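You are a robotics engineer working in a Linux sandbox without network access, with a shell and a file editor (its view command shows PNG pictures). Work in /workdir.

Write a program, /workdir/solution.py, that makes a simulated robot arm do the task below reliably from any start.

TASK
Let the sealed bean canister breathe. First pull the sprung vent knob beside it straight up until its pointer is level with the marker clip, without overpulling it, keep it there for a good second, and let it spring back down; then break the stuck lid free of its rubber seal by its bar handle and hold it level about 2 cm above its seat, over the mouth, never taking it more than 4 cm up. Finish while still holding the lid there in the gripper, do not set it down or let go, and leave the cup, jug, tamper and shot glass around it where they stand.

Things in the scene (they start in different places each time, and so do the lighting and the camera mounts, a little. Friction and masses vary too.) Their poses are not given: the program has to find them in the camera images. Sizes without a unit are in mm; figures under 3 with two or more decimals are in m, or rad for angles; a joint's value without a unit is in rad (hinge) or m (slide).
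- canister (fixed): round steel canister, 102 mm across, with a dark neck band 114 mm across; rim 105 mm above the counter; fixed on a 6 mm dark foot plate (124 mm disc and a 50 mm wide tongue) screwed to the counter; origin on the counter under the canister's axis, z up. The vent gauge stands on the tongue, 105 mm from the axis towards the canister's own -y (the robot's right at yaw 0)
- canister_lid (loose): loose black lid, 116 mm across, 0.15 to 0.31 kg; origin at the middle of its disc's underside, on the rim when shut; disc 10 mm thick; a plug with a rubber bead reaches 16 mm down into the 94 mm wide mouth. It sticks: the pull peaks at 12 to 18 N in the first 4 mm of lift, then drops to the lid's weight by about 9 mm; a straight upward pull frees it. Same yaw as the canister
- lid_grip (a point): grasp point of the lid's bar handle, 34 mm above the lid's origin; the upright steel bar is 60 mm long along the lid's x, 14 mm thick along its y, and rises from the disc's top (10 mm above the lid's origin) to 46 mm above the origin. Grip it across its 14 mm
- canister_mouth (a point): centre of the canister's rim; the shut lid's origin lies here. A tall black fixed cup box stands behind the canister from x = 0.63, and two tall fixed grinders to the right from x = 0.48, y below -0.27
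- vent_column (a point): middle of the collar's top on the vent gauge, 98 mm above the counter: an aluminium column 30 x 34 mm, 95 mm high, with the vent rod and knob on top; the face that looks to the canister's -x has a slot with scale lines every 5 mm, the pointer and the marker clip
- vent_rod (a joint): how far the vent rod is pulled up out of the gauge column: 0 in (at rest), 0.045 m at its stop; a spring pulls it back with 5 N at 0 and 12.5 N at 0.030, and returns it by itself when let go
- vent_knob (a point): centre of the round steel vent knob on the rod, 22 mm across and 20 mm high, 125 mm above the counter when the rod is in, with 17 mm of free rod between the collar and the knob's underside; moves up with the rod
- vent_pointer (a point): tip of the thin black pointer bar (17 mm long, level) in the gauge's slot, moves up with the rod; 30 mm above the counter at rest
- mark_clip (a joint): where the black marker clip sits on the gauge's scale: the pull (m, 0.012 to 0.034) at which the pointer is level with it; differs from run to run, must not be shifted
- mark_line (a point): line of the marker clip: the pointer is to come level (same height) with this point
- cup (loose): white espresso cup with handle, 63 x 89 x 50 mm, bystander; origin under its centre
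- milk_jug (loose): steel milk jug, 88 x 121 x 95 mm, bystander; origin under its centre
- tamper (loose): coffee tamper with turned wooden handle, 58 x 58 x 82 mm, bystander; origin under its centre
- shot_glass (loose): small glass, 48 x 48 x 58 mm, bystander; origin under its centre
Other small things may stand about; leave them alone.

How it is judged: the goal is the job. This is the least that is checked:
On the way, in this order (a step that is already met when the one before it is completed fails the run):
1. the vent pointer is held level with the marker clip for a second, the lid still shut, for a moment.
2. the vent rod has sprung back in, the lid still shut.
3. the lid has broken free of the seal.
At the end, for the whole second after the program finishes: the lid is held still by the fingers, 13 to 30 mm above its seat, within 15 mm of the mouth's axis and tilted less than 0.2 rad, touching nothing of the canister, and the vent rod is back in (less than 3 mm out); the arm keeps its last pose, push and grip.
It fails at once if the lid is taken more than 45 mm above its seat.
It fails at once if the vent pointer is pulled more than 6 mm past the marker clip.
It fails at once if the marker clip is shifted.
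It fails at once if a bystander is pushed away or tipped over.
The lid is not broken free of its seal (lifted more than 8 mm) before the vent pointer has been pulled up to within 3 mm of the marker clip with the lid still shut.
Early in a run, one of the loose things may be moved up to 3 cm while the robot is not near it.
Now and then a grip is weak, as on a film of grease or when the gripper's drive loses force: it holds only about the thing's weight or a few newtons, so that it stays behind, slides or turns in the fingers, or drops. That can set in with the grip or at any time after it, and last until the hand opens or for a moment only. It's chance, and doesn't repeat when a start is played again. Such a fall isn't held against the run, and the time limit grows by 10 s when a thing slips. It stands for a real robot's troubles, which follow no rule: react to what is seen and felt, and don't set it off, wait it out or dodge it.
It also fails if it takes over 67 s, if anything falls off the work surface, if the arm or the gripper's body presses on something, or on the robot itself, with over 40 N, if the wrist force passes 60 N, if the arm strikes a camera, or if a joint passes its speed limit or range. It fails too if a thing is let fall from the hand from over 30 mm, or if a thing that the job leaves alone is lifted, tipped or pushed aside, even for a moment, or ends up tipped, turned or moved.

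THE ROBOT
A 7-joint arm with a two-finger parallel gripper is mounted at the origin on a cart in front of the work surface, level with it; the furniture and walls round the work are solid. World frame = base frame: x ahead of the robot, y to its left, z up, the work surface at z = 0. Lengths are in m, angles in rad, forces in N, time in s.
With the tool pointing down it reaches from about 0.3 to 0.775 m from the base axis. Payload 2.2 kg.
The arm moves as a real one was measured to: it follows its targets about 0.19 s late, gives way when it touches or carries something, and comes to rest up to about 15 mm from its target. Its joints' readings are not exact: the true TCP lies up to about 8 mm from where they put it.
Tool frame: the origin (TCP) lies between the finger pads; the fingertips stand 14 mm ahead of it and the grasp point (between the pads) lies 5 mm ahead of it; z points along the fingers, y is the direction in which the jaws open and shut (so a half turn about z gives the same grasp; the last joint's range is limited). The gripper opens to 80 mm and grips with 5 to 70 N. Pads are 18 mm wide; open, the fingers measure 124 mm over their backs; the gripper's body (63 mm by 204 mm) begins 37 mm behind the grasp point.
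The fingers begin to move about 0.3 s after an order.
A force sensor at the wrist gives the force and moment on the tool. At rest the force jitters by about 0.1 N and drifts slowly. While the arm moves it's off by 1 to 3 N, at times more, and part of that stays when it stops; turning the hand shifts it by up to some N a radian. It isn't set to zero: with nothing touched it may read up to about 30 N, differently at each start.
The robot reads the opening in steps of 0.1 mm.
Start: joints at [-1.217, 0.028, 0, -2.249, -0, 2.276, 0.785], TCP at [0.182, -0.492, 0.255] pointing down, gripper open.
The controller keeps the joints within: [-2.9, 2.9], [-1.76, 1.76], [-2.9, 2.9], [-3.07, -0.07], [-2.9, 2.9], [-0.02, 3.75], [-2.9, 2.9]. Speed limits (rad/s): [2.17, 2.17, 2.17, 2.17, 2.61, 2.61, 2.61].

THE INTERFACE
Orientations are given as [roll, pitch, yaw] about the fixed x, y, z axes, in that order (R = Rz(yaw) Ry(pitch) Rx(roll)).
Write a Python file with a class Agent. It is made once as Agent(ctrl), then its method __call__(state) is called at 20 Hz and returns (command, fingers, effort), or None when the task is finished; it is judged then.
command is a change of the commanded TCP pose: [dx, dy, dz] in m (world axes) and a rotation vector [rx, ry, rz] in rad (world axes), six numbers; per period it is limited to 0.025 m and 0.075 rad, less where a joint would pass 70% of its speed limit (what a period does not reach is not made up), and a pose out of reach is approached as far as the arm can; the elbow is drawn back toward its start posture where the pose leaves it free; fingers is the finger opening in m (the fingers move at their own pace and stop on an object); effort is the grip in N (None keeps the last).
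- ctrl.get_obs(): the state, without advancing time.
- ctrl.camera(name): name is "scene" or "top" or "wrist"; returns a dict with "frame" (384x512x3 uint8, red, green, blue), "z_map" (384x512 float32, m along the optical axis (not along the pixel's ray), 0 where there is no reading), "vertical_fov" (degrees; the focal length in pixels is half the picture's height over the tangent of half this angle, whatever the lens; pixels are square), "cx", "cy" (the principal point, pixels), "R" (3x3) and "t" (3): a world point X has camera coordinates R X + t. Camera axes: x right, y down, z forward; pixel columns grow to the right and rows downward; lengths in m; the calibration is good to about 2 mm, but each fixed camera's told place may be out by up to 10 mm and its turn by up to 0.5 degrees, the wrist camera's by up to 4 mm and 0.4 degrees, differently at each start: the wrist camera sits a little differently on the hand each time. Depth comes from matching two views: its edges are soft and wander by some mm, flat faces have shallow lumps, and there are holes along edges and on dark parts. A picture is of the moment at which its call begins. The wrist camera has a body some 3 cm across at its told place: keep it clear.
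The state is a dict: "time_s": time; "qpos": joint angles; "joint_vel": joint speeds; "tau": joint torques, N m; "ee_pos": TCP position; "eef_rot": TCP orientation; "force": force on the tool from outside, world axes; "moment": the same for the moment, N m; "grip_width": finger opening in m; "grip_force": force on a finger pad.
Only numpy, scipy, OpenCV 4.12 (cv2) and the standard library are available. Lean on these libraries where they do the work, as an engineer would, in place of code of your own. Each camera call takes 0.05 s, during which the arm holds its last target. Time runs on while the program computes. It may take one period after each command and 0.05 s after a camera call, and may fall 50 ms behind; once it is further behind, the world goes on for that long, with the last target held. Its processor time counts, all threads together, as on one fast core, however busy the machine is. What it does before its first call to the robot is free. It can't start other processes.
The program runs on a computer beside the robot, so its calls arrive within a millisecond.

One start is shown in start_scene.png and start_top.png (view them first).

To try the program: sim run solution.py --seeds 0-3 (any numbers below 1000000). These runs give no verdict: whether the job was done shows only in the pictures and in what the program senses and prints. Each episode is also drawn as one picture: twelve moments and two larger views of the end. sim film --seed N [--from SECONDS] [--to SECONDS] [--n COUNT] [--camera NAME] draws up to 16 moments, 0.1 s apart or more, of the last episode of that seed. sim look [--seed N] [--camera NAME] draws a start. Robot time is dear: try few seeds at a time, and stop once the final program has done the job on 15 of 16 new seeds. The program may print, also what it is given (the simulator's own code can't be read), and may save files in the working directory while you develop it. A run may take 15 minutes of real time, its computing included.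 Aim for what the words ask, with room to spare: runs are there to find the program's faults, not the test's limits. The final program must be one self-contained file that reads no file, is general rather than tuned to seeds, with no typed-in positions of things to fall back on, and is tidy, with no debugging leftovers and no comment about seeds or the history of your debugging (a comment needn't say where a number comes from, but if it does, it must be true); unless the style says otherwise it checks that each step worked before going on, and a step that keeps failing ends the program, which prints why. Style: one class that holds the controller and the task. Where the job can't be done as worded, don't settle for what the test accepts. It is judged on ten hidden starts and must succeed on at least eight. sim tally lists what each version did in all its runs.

View /workdir/start_scene.png

View /workdir/start_top.png

```bash
cd /workdir; ls -la; sim --help; sim run --help; nproc; python3 -V
```

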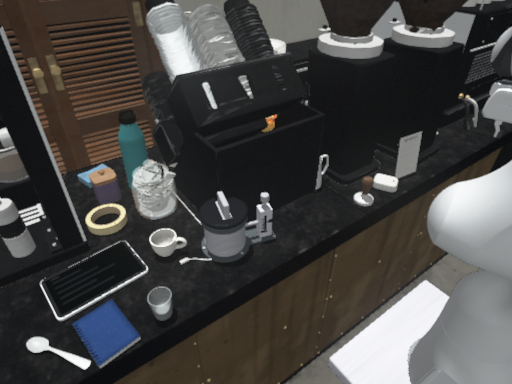

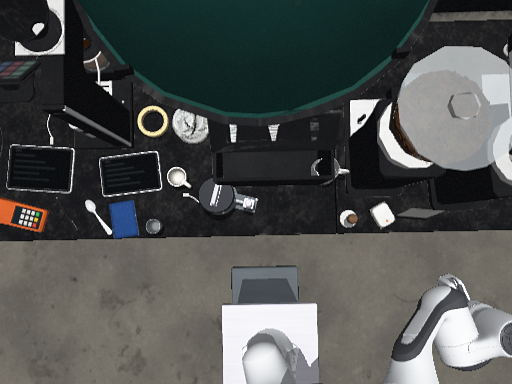

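```text
total 568
drwxr-xr-x  3 agent agent   4096 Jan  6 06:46 .
drwxr-xr-x 23 root  root    4096 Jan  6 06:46 ..
drwxr-xr-x  2 agent agent   4096 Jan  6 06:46 pics
-rw-r--r--  1 agent agent 271725 Jan  1  1970 start_scene.png
-rw-r--r--  1 agent agent 293435 Jan  1  1970 start_top.png
usage: sim [-h] {run,look,film,tally} ...

positional arguments:
  {run,look,film,tally}

options:
  -h, --help            show this help message and exit
usage: sim run [-h] [--seeds SEEDS] [--film] program

positional arguments:
  program

options:
  -h, --help     show this help message and exit
  --seeds SEEDS
  --film
4
Python 3.13.15
```

```bash
cd /workdir; sim look --help; sim film --help; sim tally; ls pics; python3 -c "import matplotlib; print(matplotlib.__version__)"; pip list 2>/dev/null; sim look --seed 1; sim look --seed 2 --camera wrist
```

```text
usage: sim look [-h] [--seed SEED] [--camera CAMERA]

options:
  -h, --help       show this help message and exit
  --seed SEED
  --camera CAMERA
usage: sim film [-h] [--seed SEED] [--from START] [--to STOP] [--n N]
                [--camera CAMERA]

options:
  -h, --help       show this help message and exit
  --seed SEED
  --from START
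  --to STOP
  --n N
  --camera CAMERA
no runs yet
picture: /workdir/pics/look_1.png
picture: /workdir/pics/look_2.png
Traceback (most recent call last):
  File "<string>", line 1, in <module>
    import matplotlib; print(matplotlib.__version__)
    ^^^^^^^^^^^^^^^^^
ModuleNotFoundError: No module named 'matplotlib'
```

```bash
cd /workdir; mkdir -p d; cat > cap.py <<'E'
import numpy as np, pickle, time,os
class Agent:
    def __init__(s,ctrl):
        s.c=ctrl
    def __call__(s,st):
        d={n:s.c.camera(n) for n in ('scene','top','wrist')}
        d['st']=st
        k=len([f for f in os.listdir('d') if f.startswith('start')])
        pickle.dump(d,open(f'd/start{k}.pkl','wb'))
        print(k,st)
        for n in ('scene','top','wrist'):
            print(n,{a:b for a,b in d[n].items() if a not in('frame','z_map')})
        return None
E
sim run cap.py --seeds 0-7 | head -90; ls d pics
```

View /workdir/pics/look_1.png

View /workdir/pics/look_2.png

```text
seed 0: ran (1.45 s)
  peaks (forces smoothed over 0.04 s; joint_speed as a share of its limit): {'wrist_N': 0.07, 'joint_speed': 0.0}
  printed:
    3 {'time_s': 0.0, 'qpos': array([-1.21710283e+00,  2.68228718e-02,  1.54026657e-03, -2.24809274e+00,
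           -1.07460045e-07,  2.27645747e+00,  7.85405615e-01]), 'joint_vel': array([-0.00070898, -0.0001659 , -0.00088822,  0.00024105,  0.00076528,
            0.00019687, -0.00046468]), 'tau': array([ -0.22008241, -28.87820214,  -0.1978107 ,  20.71399407,
             0.47835632,   2.22257892,   0.03633716]), 'ee_pos': array([ 0.18272361, -0.49254658,  0.25550235]), 'eef_rot': array([-3.14155141e+00, -1.54188367e-03, -1.21557172e+00]), 'force': array([  5.93495794,  11.53417365, -19.32785342]), 'moment': array([ 0.36347331, -0.01001034,  0.10271401]), 'grip_force': 0.0, 'grip_width': 0.080475}
    scene {'vertical_fov': 57.447642753508866, 'cx': 258.11081118218215, 'cy': 189.13799430581972, 'R': array([[-0.65151015, -0.75829617, -0.02283511],
           [-0.46209824,  0.42053602, -0.78077825],
           [ 0.60166414, -0.49813289, -0.62439081]]), 't': array([0.34024374, 0.29343125, 0.65441151])}
    top {'vertical_fov': 49.400948097596554, 'cx': 249.5540315778327, 'cy': 195.86637299374615, 'R': array([[-1.55299518e-04, -9.99999317e-01,  1.15871458e-03],
           [-9.98402515e-01,  8.95824764e-05, -5.65014154e-02],
           [ 5.65012730e-02, -1.16563819e-03, -9.98401847e-01]]), 't': array([0.06210654, 0.52694274, 1.39275209])}
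    wrist {'vertical_fov': 64.20961396353184, 'cx': 258.5763456965557, 'cy': 188.86661943572176, 'R': array([[-9.37402275e-01, -3.48247569e-01, -7.78695043e-04],
           [-3.31285364e-01,  8.91050104e-01,  3.10289736e-01],
           [-1.07363790e-01,  2.91124274e-01, -9.50641717e-01]]), 't': array([-0.00944119,  0.45821827,  0.50163789])}
seed 1: ran (1.45 s)
  peaks (forces smoothed over 0.04 s; joint_speed as a share of its limit): {'wrist_N': 0.07, 'joint_speed': 0.0}
  printed:
    0 {'time_s': 0.0, 'qpos': array([-1.21709923e+00,  2.68261733e-02,  1.53524257e-03, -2.24809633e+00,
            9.10199005e-07,  2.27646700e+00,  7.85398494e-01]), 'joint_vel': array([-6.06413803e-04,  9.45804997e-05,  4.49935012e-04,  8.47818789e-04,
            8.53317087e-04, -3.35523248e-04, -2.63740398e-04]), 'tau': array([ -0.21422241, -28.8345982 ,  -0.17684869,  20.7658997 ,
             0.51719817,   2.23932589,   0.03565444]), 'ee_pos': array([ 0.1827231 , -0.49254709,  0.25549989]), 'eef_rot': array([-3.14155078e+00, -1.54452512e-03, -1.21556668e+00]), 'force': array([  1.75276734, -10.90518352,  -4.98150173]), 'moment': array([ 0.03062162, -0.01353672,  0.01535398]), 'grip_force': 0.0, 'grip_width': 0.080475}
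    scene {'vertical_fov': 57.447642753508866, 'cx': 258.11081118218215, 'cy': 189.13799430581972, 'R': array([[-0.60961061, -0.79267311, -0.00665173],
           [-0.48912006,  0.38273798, -0.78375583],
           [ 0.62380804, -0.47453238, -0.62103345]]), 't': array([0.37356399, 0.31213895, 0.63957184])}
    top {'vertical_fov': 49.400948097596554, 'cx': 249.5540315778327, 'cy': 195.86637299374615, 'R': array([[-0.01916548, -0.99981097,  0.00327134],
           [-0.99929483,  0.01904971, -0.03235669],
           [ 0.03228826, -0.00388917, -0.99947103]]), 't': array([0.05834667, 0.48660337, 1.39775293])}
    wrist {'vertical_fov': 64.20961396353184, 'cx': 258.5763456965557, 'cy': 188.86661943572176, 'R': array([[-9.37402275e-01, -3.48247569e-01, -7.78695043e-04],
           [-3.31285364e-01,  8.91050104e-01,  3.10289736e-01],
           [-1.07363790e-01,  2.91124274e-01, -9.50641717e-01]]), 't': array([-0.0094429 ,  0.45821824,  0.50163729])}
seed 2: ran (1.45 s)
  peaks (forces smoothed over 0.04 s; joint_speed as a share of its limit): {'wrist_N': 0.07, 'joint_speed': 0.0}
  printed:
    1 {'time_s': 0.0, 'qpos': array([-1.21709438e+00,  2.68262966e-02,  1.53755955e-03, -2.24809308e+00,
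           -3.00922328e-06,  2.27646989e+00,  7.85400895e-01]), 'joint_vel': array([ 0.00042963,  0.00037442,  0.00011298, -0.00027028,  0.00076673,
           -0.0006934 , -0.00048055]), 'tau': array([-2.20869045e-01, -2.88746217e+01, -2.42018250e-01,  2.07135185e+01,
            4.90302087e-01,  2.22553826e+00, -1.08274088e-02]), 'ee_pos': array([ 0.18272692, -0.49254765,  0.2555015 ]), 'eef_rot': array([-3.14155370e+00, -1.55054203e-03, -1.21555937e+00]), 'force': array([ -0.44260439,  -4.2301094 , -16.56250882]), 'moment': array([ 0.10650073, -0.24183323,  0.05692192]), 'grip_force': 0.0, 'grip_width': 0.080475}
    scene {'vertical_fov': 57.447642753508866, 'cx': 258.11081118218215, 'cy': 189.13799430581972, 'R': array([[-0.62208308, -0.78294893, -0.00189977],
           [-0.49013841,  0.3913237 , -0.77886462],
           [ 0.61055465, -0.48358735, -0.6271892 ]]), 't': array([0.33775631, 0.30417306, 0.65778839])}
    top {'vertical_fov': 49.400948097596554, 'cx': 249.5540315778327, 'cy': 195.86637299374615, 'R': array([[-0.03005319, -0.99953262, -0.00559869],
           [-0.99797014,  0.0303199 , -0.05600269],
           [ 0.05614627,  0.00390426, -0.99841492]]), 't': array([0.06612246, 0.51075724, 1.41918108])}
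    wrist {'vertical_fov': 64.20961396353184, 'cx': 258.5763456965557, 'cy': 188.86661943572176, 'R': array([[-9.37402275e-01, -3.48247569e-01, -7.78695043e-04],
           [-3.31285364e-01,  8.91050104e-01,  3.10289736e-01],
           [-1.07363790e-01,  2.91124274e-01, -9.50641717e-01]]), 't': array([-0.00944934,  0.45821889,  0.50163897])}
seed 3: ran (1.45 s)
  peaks (forces smoothed over 0.04 s; joint_speed as a share of its limit): {'wrist_N': 0.07, 'joint_speed': 0.0}
  printed:
    2 {'time_s': 0.0, 'qpos': array([-1.21709787e+00,  2.68256484e-02,  1.53396140e-03, -2.24809349e+00,
            5.75876783e-06,  2.27646510e+00,  7.85402031e-01]), 'joint_vel': array([ 6.35139218e-05,  5.12849592e-04, -4.45755981e-04, -1.06972215e-04,
            4.26927947e-04, -1.29467069e-03, -5.72014305e-04]), 'tau': array([ -0.17659966, -28.85600128,  -0.21925311,  20.67369702,
             0.48916846,   2.25084709,   0.04475477]), 'ee_pos': array([ 0.18272385, -0.49254762,  0.25550124]), 'eef_rot': array([-3.14154711e+00, -1.54599201e-03, -1.21557328e+00]), 'force': array([ 5.41662441, -0.07097845,  0.40974823]), 'moment': array([-0.00776001, -0.07511111,  0.03579647]), 'grip_force': 0.0, 'grip_width': 0.080475}
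    scene {'vertical_fov': 57.447642753508866, 'cx': 258.11081118218215, 'cy': 189.13799430581972, 'R': array([[-0.59961859, -0.80004951,  0.01945037],
           [-0.5075168 ,  0.36135549, -0.78220771],
           [ 0.6187764 , -0.47889768, -0.62271404]]), 't': array([0.34923984, 0.32402501, 0.6551974 ])}
    top {'vertical_fov': 49.400948097596554, 'cx': 249.5540315778327, 'cy': 195.86637299374615, 'R': array([[-1.23640979e-02, -9.99923261e-01, -7.75165010e-04],
           [-9.99121086e-01,  1.23852234e-02, -4.00457474e-02],
           [ 4.00522749e-02,  2.79354164e-04, -9.99197547e-01]]), 't': array([0.05152467, 0.50352719, 1.42091476])}
    wrist {'vertical_fov': 64.20961396353184, 'cx': 258.5763456965557, 'cy': 188.86661943572176, 'R': array([[-9.37402275e-01, -3.48247569e-01, -7.78695043e-04],
           [-3.31285364e-01,  8.91050104e-01,  3.10289736e-01],
           [-1.07363790e-01,  2.91124274e-01, -9.50641717e-01]]), 't': array([-0.00944382,  0.45821827,  0.50163723])}
seed 4: ran (1.45 s)
  peaks (forces smoothed over 0.04 s; joint_speed as a share of its limit): {'wrist_N': 0.07, 'joint_speed': 0.0}
  printed:
    4 {'time_s': 0.0, 'qpos': array([-1.21709838e+00,  2.68263250e-02,  1.53654227e-03, -2.24809060e+00,
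            1.66167676e-06,  2.27646485e+00,  7.85394214e-01]), 'joint_vel': array([-0.00021039, -0.00018688, -0.00062934,  0.00040647,  0.00069593,
           -0.00100841, -0.00057383]), 'tau': array([-2.05221009e-01, -2.89099106e+01, -2.35187406e-01,  2.07215149e+01,
            4.69332484e-01,  2.28294198e+00, -2.13904615e-02]), 'ee_pos': array([ 0.18272486, -0.49254835,  0.25550211]), 'eef_rot': array([-3.14155018e+00, -1.54795906e-03, -1.21556074e+00]), 'force': array([-13.42496303,  -1.07808147,  -4.08657548]), 'moment': array([-0.04520917,  0.36104065,  0.11188629]), 'grip_force': 0.0, 'grip_width': 0.080475}
    scene {'vertical_fov': 57.447642753508866, 'cx': 258.11081118218215, 'cy': 189.13799430581972, 'R': array([[-0.62657591, -0.77932369,  0.00756388],
           [-0.49726267,  0.39228824, -0.77384738],
           [ 0.60011038, -0.48863536, -0.63332694]]), 't': array([0.35746745, 0.31492185, 0.67667633])}
    top {'vertical_fov': 49.400948097596554, 'cx': 249.5540315778327, 'cy': 195.86637299374615, 'R': array([[-0.03555767, -0.99934983,  0.00596439],
           [-0.99764266,  0.03514516, -0.05894022],
           [ 0.05869228, -0.0080461 , -0.9982437 ]]), 't': array([0.05953211, 0.52532962, 1.37923143])}
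    wrist {'vertical_fov': 64.20961396353184, 'cx': 258.5763456965557, 'cy': 188.86661943572176, 'R': array([[-9.37402275e-01, -3.48247569e-01, -7.78695043e-04],
           [-3.31285364e-01,  8.91050104e-01,  3.10289736e-01],
           [-1.07363790e-01,  2.91124274e-01, -9.50641717e-01]]), 't': array([-0.00944136,  0.45821811,  0.50163698])}
seed 5: ran (1.45 s)
  peaks (forces smoothed over 0.04 s; joint_speed as a share of its limit): {'wrist_N': 0.07, 'joint_speed': 0.0}
  printed:
    5 {'time_s': 0.0, 'qpos': array([-1.21709760e+00,  2.68225051e-02,  1.53560554e-03, -2.24809898e+00,
            2.34602700e-06,  2.27646033e+00,  7.85393122e-01]), 'joint_vel': array([-3.51613863e-04, -4.97144290e-04, -9.40580898e-05,  2.30119839e-04,
            7.36088299e-04, -1.75251777e-03, -9.80484974e-04]), 'tau': array([ -0.18703391, -28.92050122,  -0.19522369,  20.65362638,
             0.46146405,   2.21470929,   0.05413128]), 'ee_pos': array([ 0.18272348, -0.49254468,  0.25550008]), 'eef_rot': array([-3.14154969e+00, -1.53886998e-03, -1.21556025e+00]), 'force': array([  2.69230268, -13.58574456,  -2.63729878]), 'moment': array([-0.91866127, -0.09992519, -0.40037594]), 'grip_force': 0.0, 'grip_width': 0.080475}
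    scene {'vertical_fov': 57.447642753508866, 'cx': 258.11081118218215, 'cy': 189.13799430581972, 'R': array([[-0.61356136, -0.78961057, -0.00758994],
           [-0.46328287,  0.36774116, -0.80630975],
           [ 0.63946183, -0.49120422, -0.59144482]]), 't': array([0.37545076, 0.32684553, 0.64029169])}
d:
start0.pkl
start1.pkl
start2.pkl
start3.pkl
start4.pkl
start5.pkl
start6.pkl
start7.pkl

pics:
look_1.png
look_2.png
```

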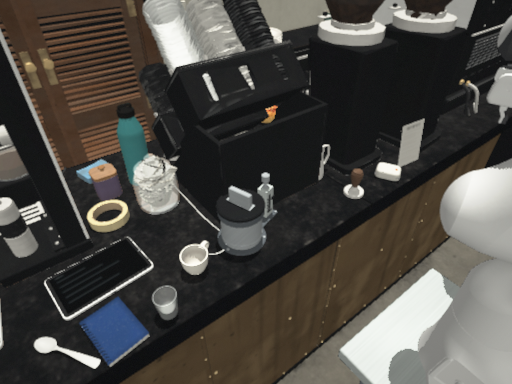

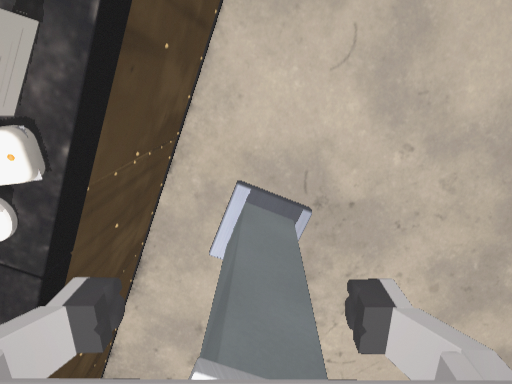

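```bash
cd /workdir; cat > u.py <<'E'
import numpy as np,pickle,cv2
from scipy.spatial.transform import Rotation as Rot
np.set_printoptions(precision=4,suppress=True,linewidth=160)
def cloud(c):
    z=c['z_map'];f=192/np.tan(np.radians(c['vertical_fov'])/2)
    v,u=np.mgrid[:384,:512]
    P=np.stack([(u-c['cx'])/f*z,(v-c['cy'])/f*z,z],-1)
    return (P-c['t'])@c['R']
E
cat > a1.py <<'E'
from u import *
rows=[];crops=[]
for k in range(8):
    d=pickle.load(open(f'd/start{k}.pkl','rb'))
    st=d['st'];Rt=Rot.from_euler('xyz',st['eef_rot']).as_matrix()
    w=d['wrist']
    if k==0:
        print(Rt.T@(-w['R'].T@w['t']-st['ee_pos']),'\n',Rt.T@w['R'].T)
        for n in('scene','top'):print(-d[n]['R'].T@d[n]['t'])
    ims=[]
    for n in('scene','top'):
        P=cloud(d[n])[d[n]['z_map']>0]
        H=np.full((130,230),-1.)
        i=((0.75-P[:,0])/.003).astype(int);j=((0.35-P[:,1])/.003).astype(int)
        m=(i>=0)&(i<130)&(j>=0)&(j<230)
        np.maximum.at(H,(i[m],j[m]),P[m,2])
        im=cv2.applyColorMap(np.clip(H/.2*255,0,255).astype(np.uint8),cv2.COLORMAP_TURBO);im[H==-1]=0
        ims.append(cv2.resize(im,None,fx=2,fy=2,interpolation=0))
    ims.append(cv2.resize(d['top']['frame'][140:244,150:334,::-1],(460,260)))
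    rows.append(np.hstack(ims))
cv2.imwrite('o.png',np.vstack(rows[:4]));cv2.imwrite('o2.png',np.vstack(rows[4:]))
E
python3 a1.py
```

View /workdir/o.png

View /workdir/o2.png

```text
[ 0.066   0.0094 -0.0791] 
 [[ 0.0005 -0.9502 -0.3118]
 [ 1.      0.0007 -0.0006]
 [ 0.0007 -0.3118  0.9502]]
[-0.0186  0.4801  0.6443]
[0.4422 0.0545 1.4126]
```

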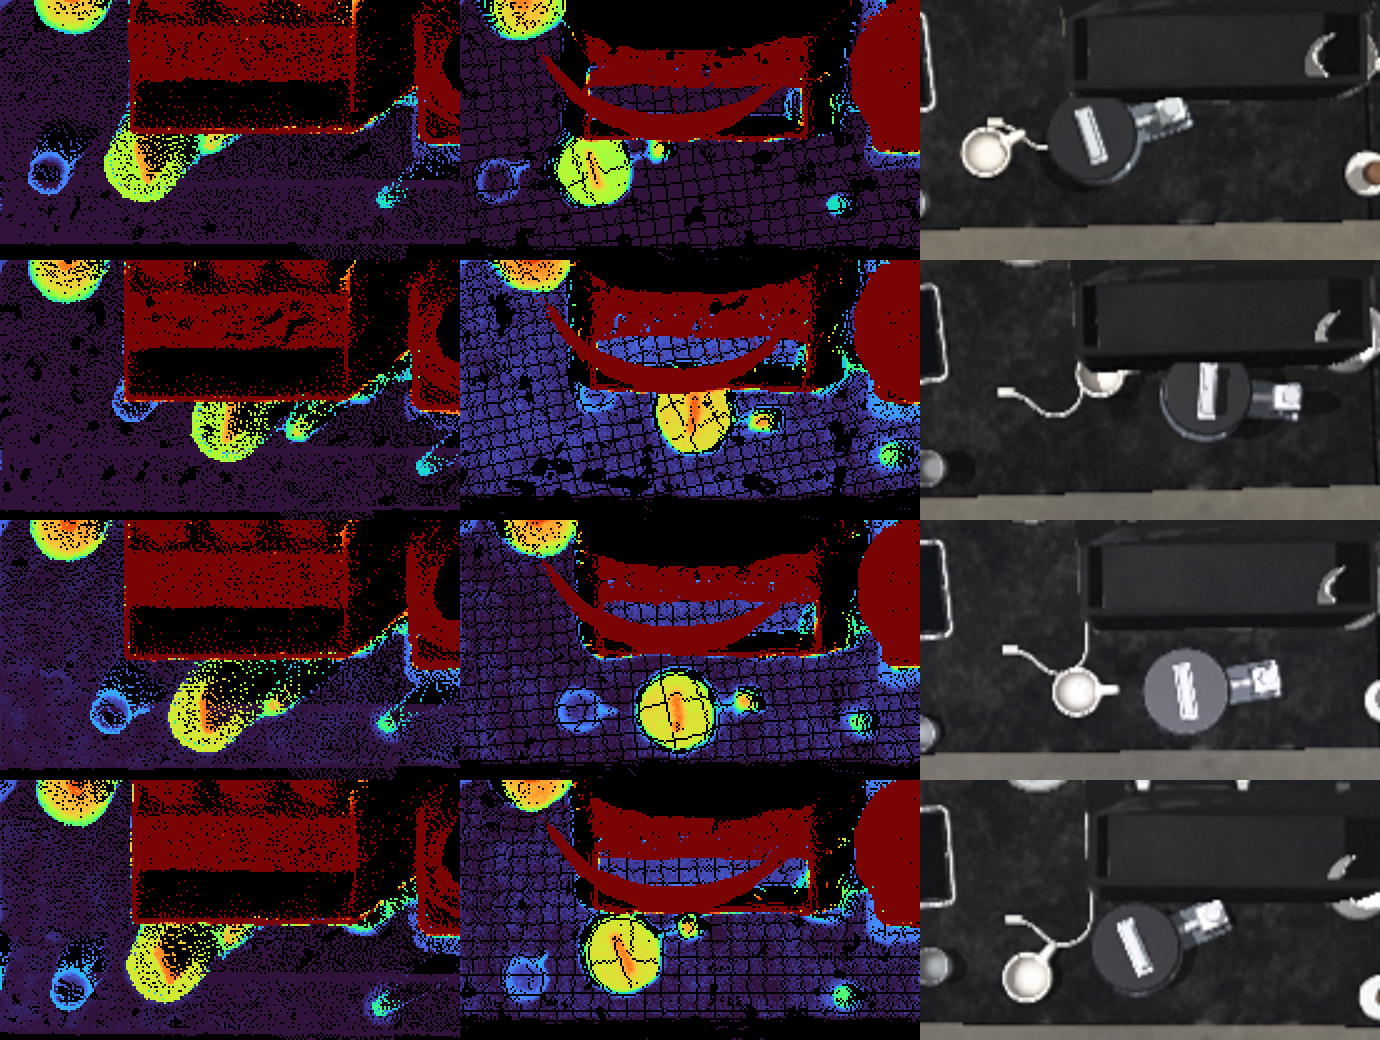

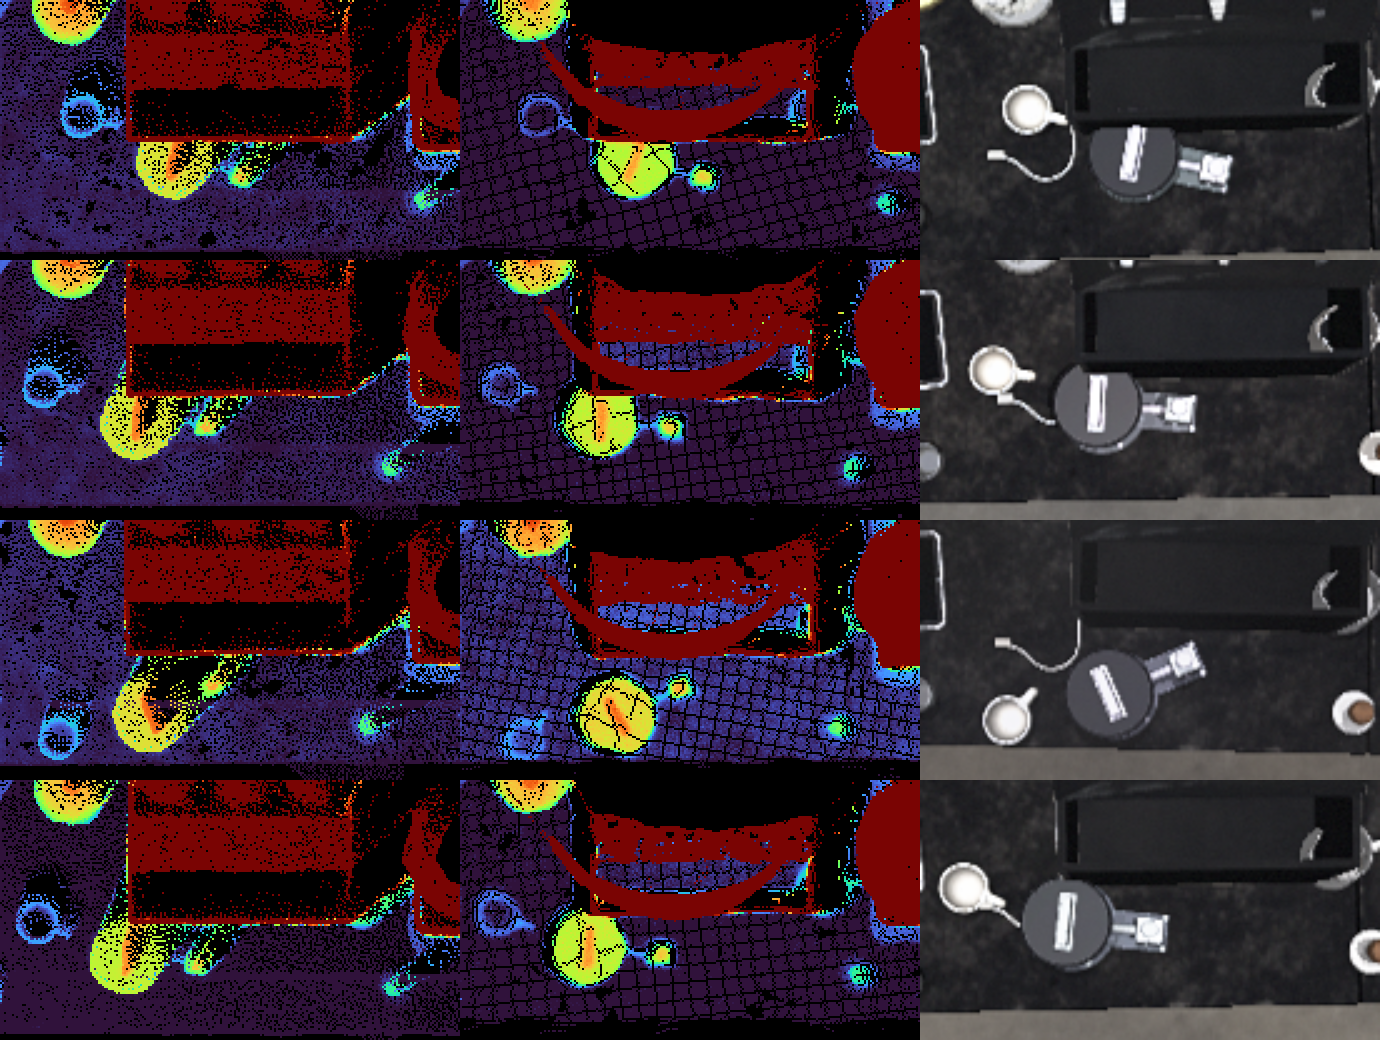

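```bash
cd /workdir; cat > a2.py <<'E'
from u import *
ims=[]
for k in (1,2):
    d=pickle.load(open(f'd/start{k}.pkl','rb'))
    im=np.zeros((700,600,3),np.uint8)
    for x in np.arange(.3,.9,.05):
        cv2.line(im,(int((x-.3)*1000),0),(int((x-.3)*1000),700),(60,60,60));cv2.putText(im,'%.2f'%x,(int((x-.3)*1000),695),0,.4,(255,255,255))
    for z in np.arange(0,.65,.05):
        cv2.line(im,(0,int(650-z*1000)),(600,int(650-z*1000)),(60,60,60));cv2.putText(im,'%.2f'%z,(0,int(650-z*1000)),0,.4,(255,255,255))
    for n,col in(('scene',(0,255,0)),('top',(0,128,255))):
        P=cloud(d[n])[d[n]['z_map']>0]
        P=P[(P[:,1]>-.15)&(P[:,1]<.15)]
        i=(650-P[:,2]*1000).astype(int);j=((P[:,0]-.3)*1000).astype(int)
        m=(i>=0)&(i<700)&(j>=0)&(j<600)
        im[i[m],j[m]]=col
    ims.append(im)
cv2.imwrite('o.png',np.hstack(ims))
d=pickle.load(open(f'd/start2.pkl','rb'))
cv2.imwrite('o2.png',cv2.resize(np.clip((d['scene']['frame'][20:300,120:400,::-1]/255.)**.55*255,0,255).astype(np.uint8),None,fx=4,fy=4,interpolation=cv2.INTER_CUBIC))
for n in('scene','top'):
    P=cloud(d[n])[d[n]['z_map']>0]
    m=(P[:,2]>.3)&(P[:,0]<.62)&(P[:,0]>.3)&(abs(P[:,1])<.2)
    print(np.histogram(P[m,2],20))
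E
python3 a2.py
```

View /workdir/o.png

View /workdir/o2.png

```text
(array([0, 0, 0, 0, 0, 0, 0, 0, 0, 0, 0, 0, 0, 0, 0, 0, 0, 0, 0, 0]), array([0.  , 0.05, 0.1 , 0.15, 0.2 , 0.25, 0.3 , 0.35, 0.4 , 0.45, 0.5 , 0.55, 0.6 , 0.65, 0.7 , 0.75, 0.8 , 0.85, 0.9 , 0.95, 1.  ]))
(array([   2,    2,    2,    3,    1,    4,    8,    3,    5,   10,   43,  163, 3393, 1602, 2010, 2773, 3530, 5202, 5576, 4620]), array([0.7067, 0.7298, 0.7528, 0.7759, 0.799 , 0.822 , 0.8451, 0.8681, 0.8912, 0.9142, 0.9373, 0.9603, 0.9834, 1.0064, 1.0295, 1.0526, 1.0756, 1.0987, 1.1217,
       1.1448, 1.1678]))
```

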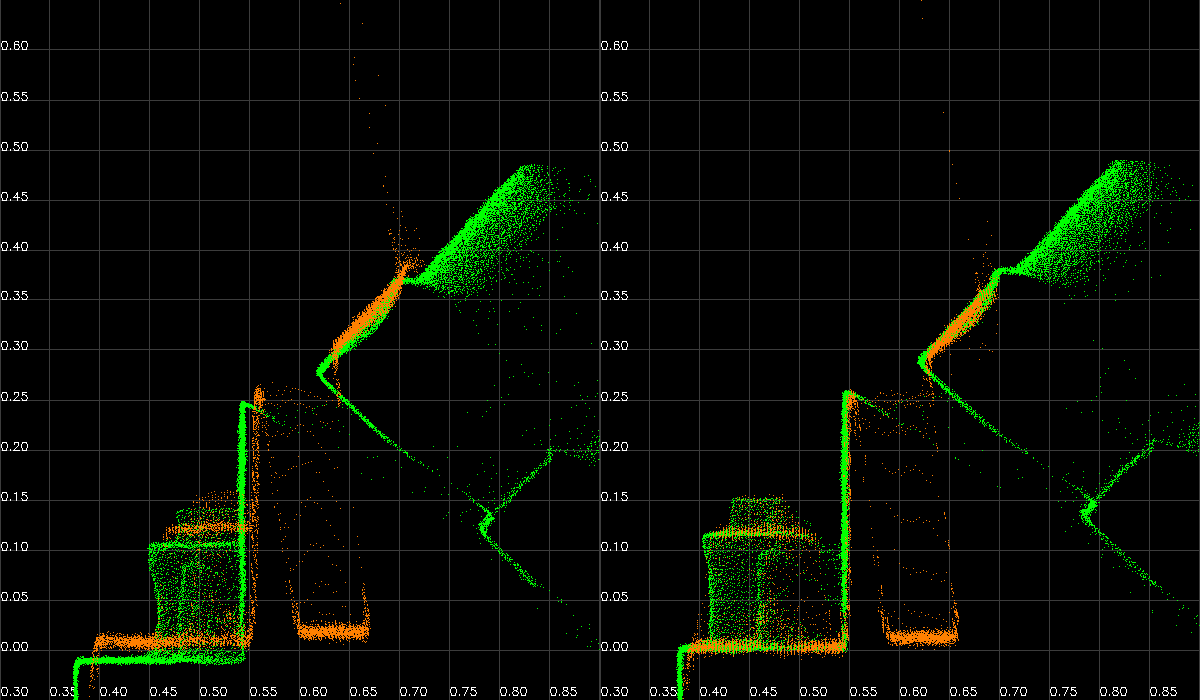

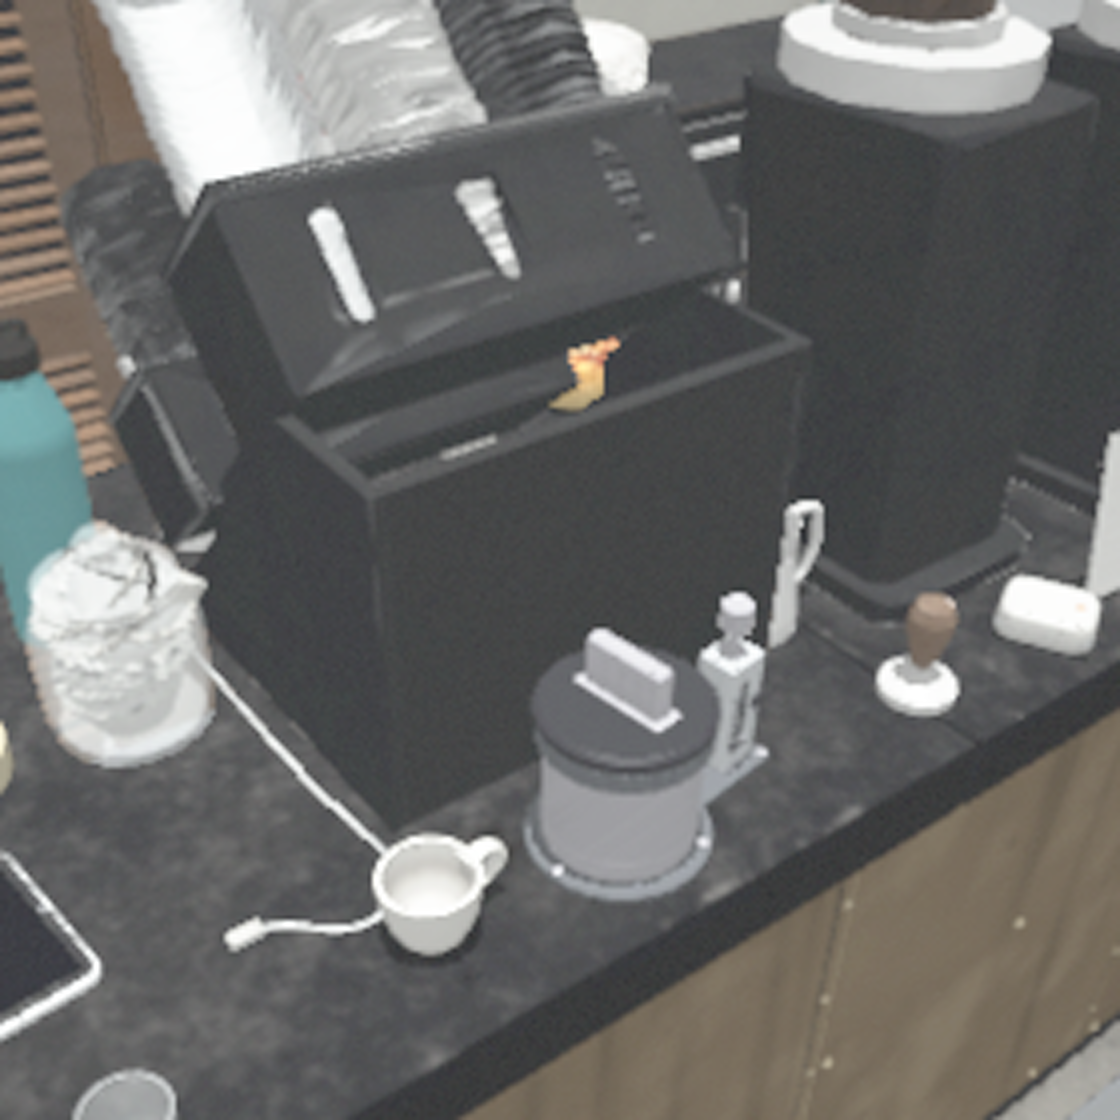

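```bash
cd /workdir; time (for s in $(seq 10 45); do sim look --seed $s --camera top >/dev/null; done); python3 -c "
import cv2,numpy as np
I=[cv2.resize(cv2.imread(f'pics/look_{s}.png')[150:245,160:320],None,fx=1.6,fy=1.6,interpolation=cv2.INTER_CUBIC) for s in range(10,46)]
I=[np.uint8((i/255.)**.7*255) for i in I]
cv2.imwrite('o.png',np.vstack([np.hstack(I[i:i+6]) for i in range(0,36,6)]))"
```

View /workdir/o.png

```text

real	3m41.223s
user	0m1.472s
sys	0m0.855s
[ WARN:0@0.320] global loadsave.cpp:275 findDecoder imread_('pics/look_39.png'): can't open/read file: check file path/integrity
Traceback (most recent call last):
  File "<string>", line 3, in <module>
    I=[cv2.resize(cv2.imread(f'pics/look_{s}.png')[150:245,160:320],None,fx=1.6,fy=1.6,interpolation=cv2.INTER_CUBIC) for s in range(10,46)]
                  ~~~~~~~~~~~~~~~~~~~~~~~~~~~~~~~~^^^^^^^^^^^^^^^^^
TypeError: 'NoneType' object is not subscriptable
```

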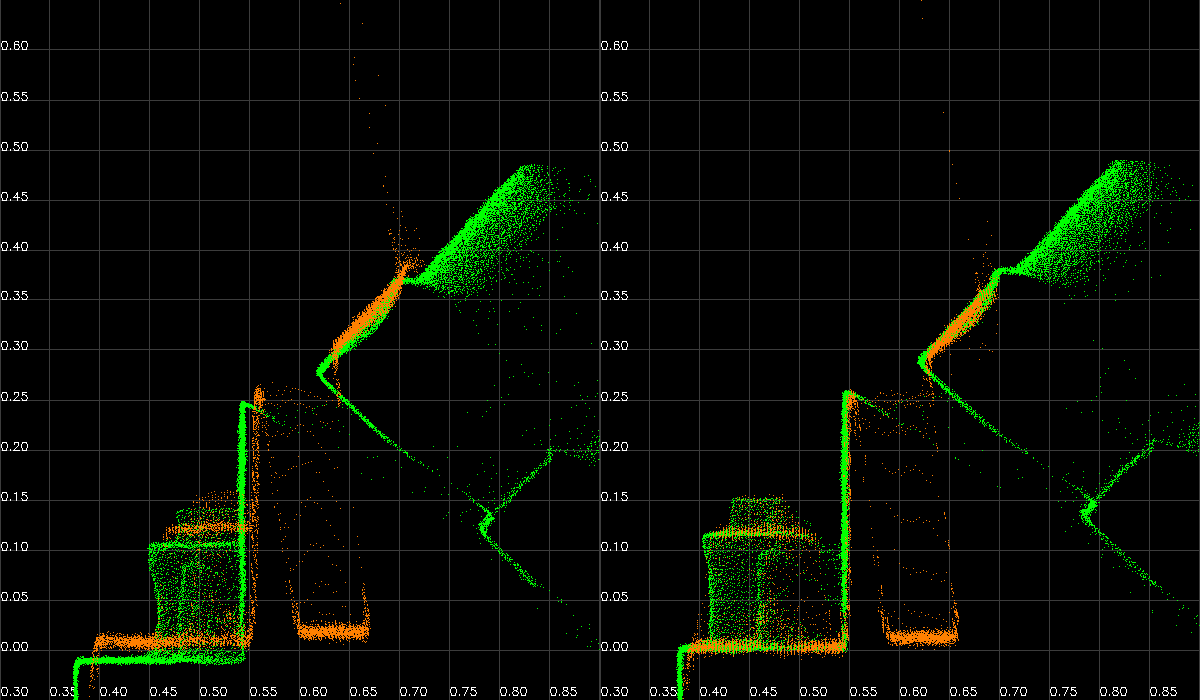

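```bash
cd /workdir; sim look --seed 39 --camera top; python3 -c "
import cv2,numpy as np,os
I=[cv2.resize(cv2.imread(f'pics/look_{s if s!=39 else 38}.png')[150:245,160:320],None,fx=1.6,fy=1.6,interpolation=cv2.INTER_CUBIC) for s in range(10,46)]
I=[np.uint8((i/255.)**.7*255) for i in I]
for s,i in zip(range(10,46),I): cv2.putText(i,str(s),(2,14),0,.5,(0,255,255))
cv2.imwrite('o.png',np.vstack([np.hstack(I[i:i+6]) for i in range(0,36,6)]))"
```

View /workdir/o.png

```text
picture: /workdir/pics/look_39.png
[ WARN:0@0.272] global loadsave.cpp:275 findDecoder imread_('pics/look_40.png'): can't open/read file: check file path/integrity
Traceback (most recent call last):
  File "<string>", line 3, in <module>
    I=[cv2.resize(cv2.imread(f'pics/look_{s if s!=39 else 38}.png')[150:245,160:320],None,fx=1.6,fy=1.6,interpolation=cv2.INTER_CUBIC) for s in range(10,46)]
                  ~~~~~~~~~~~~~~~~~~~~~~~~~~~~~~~~~~~~~~~~~~~~~~~~~^^^^^^^^^^^^^^^^^
TypeError: 'NoneType' object is not subscriptable
```

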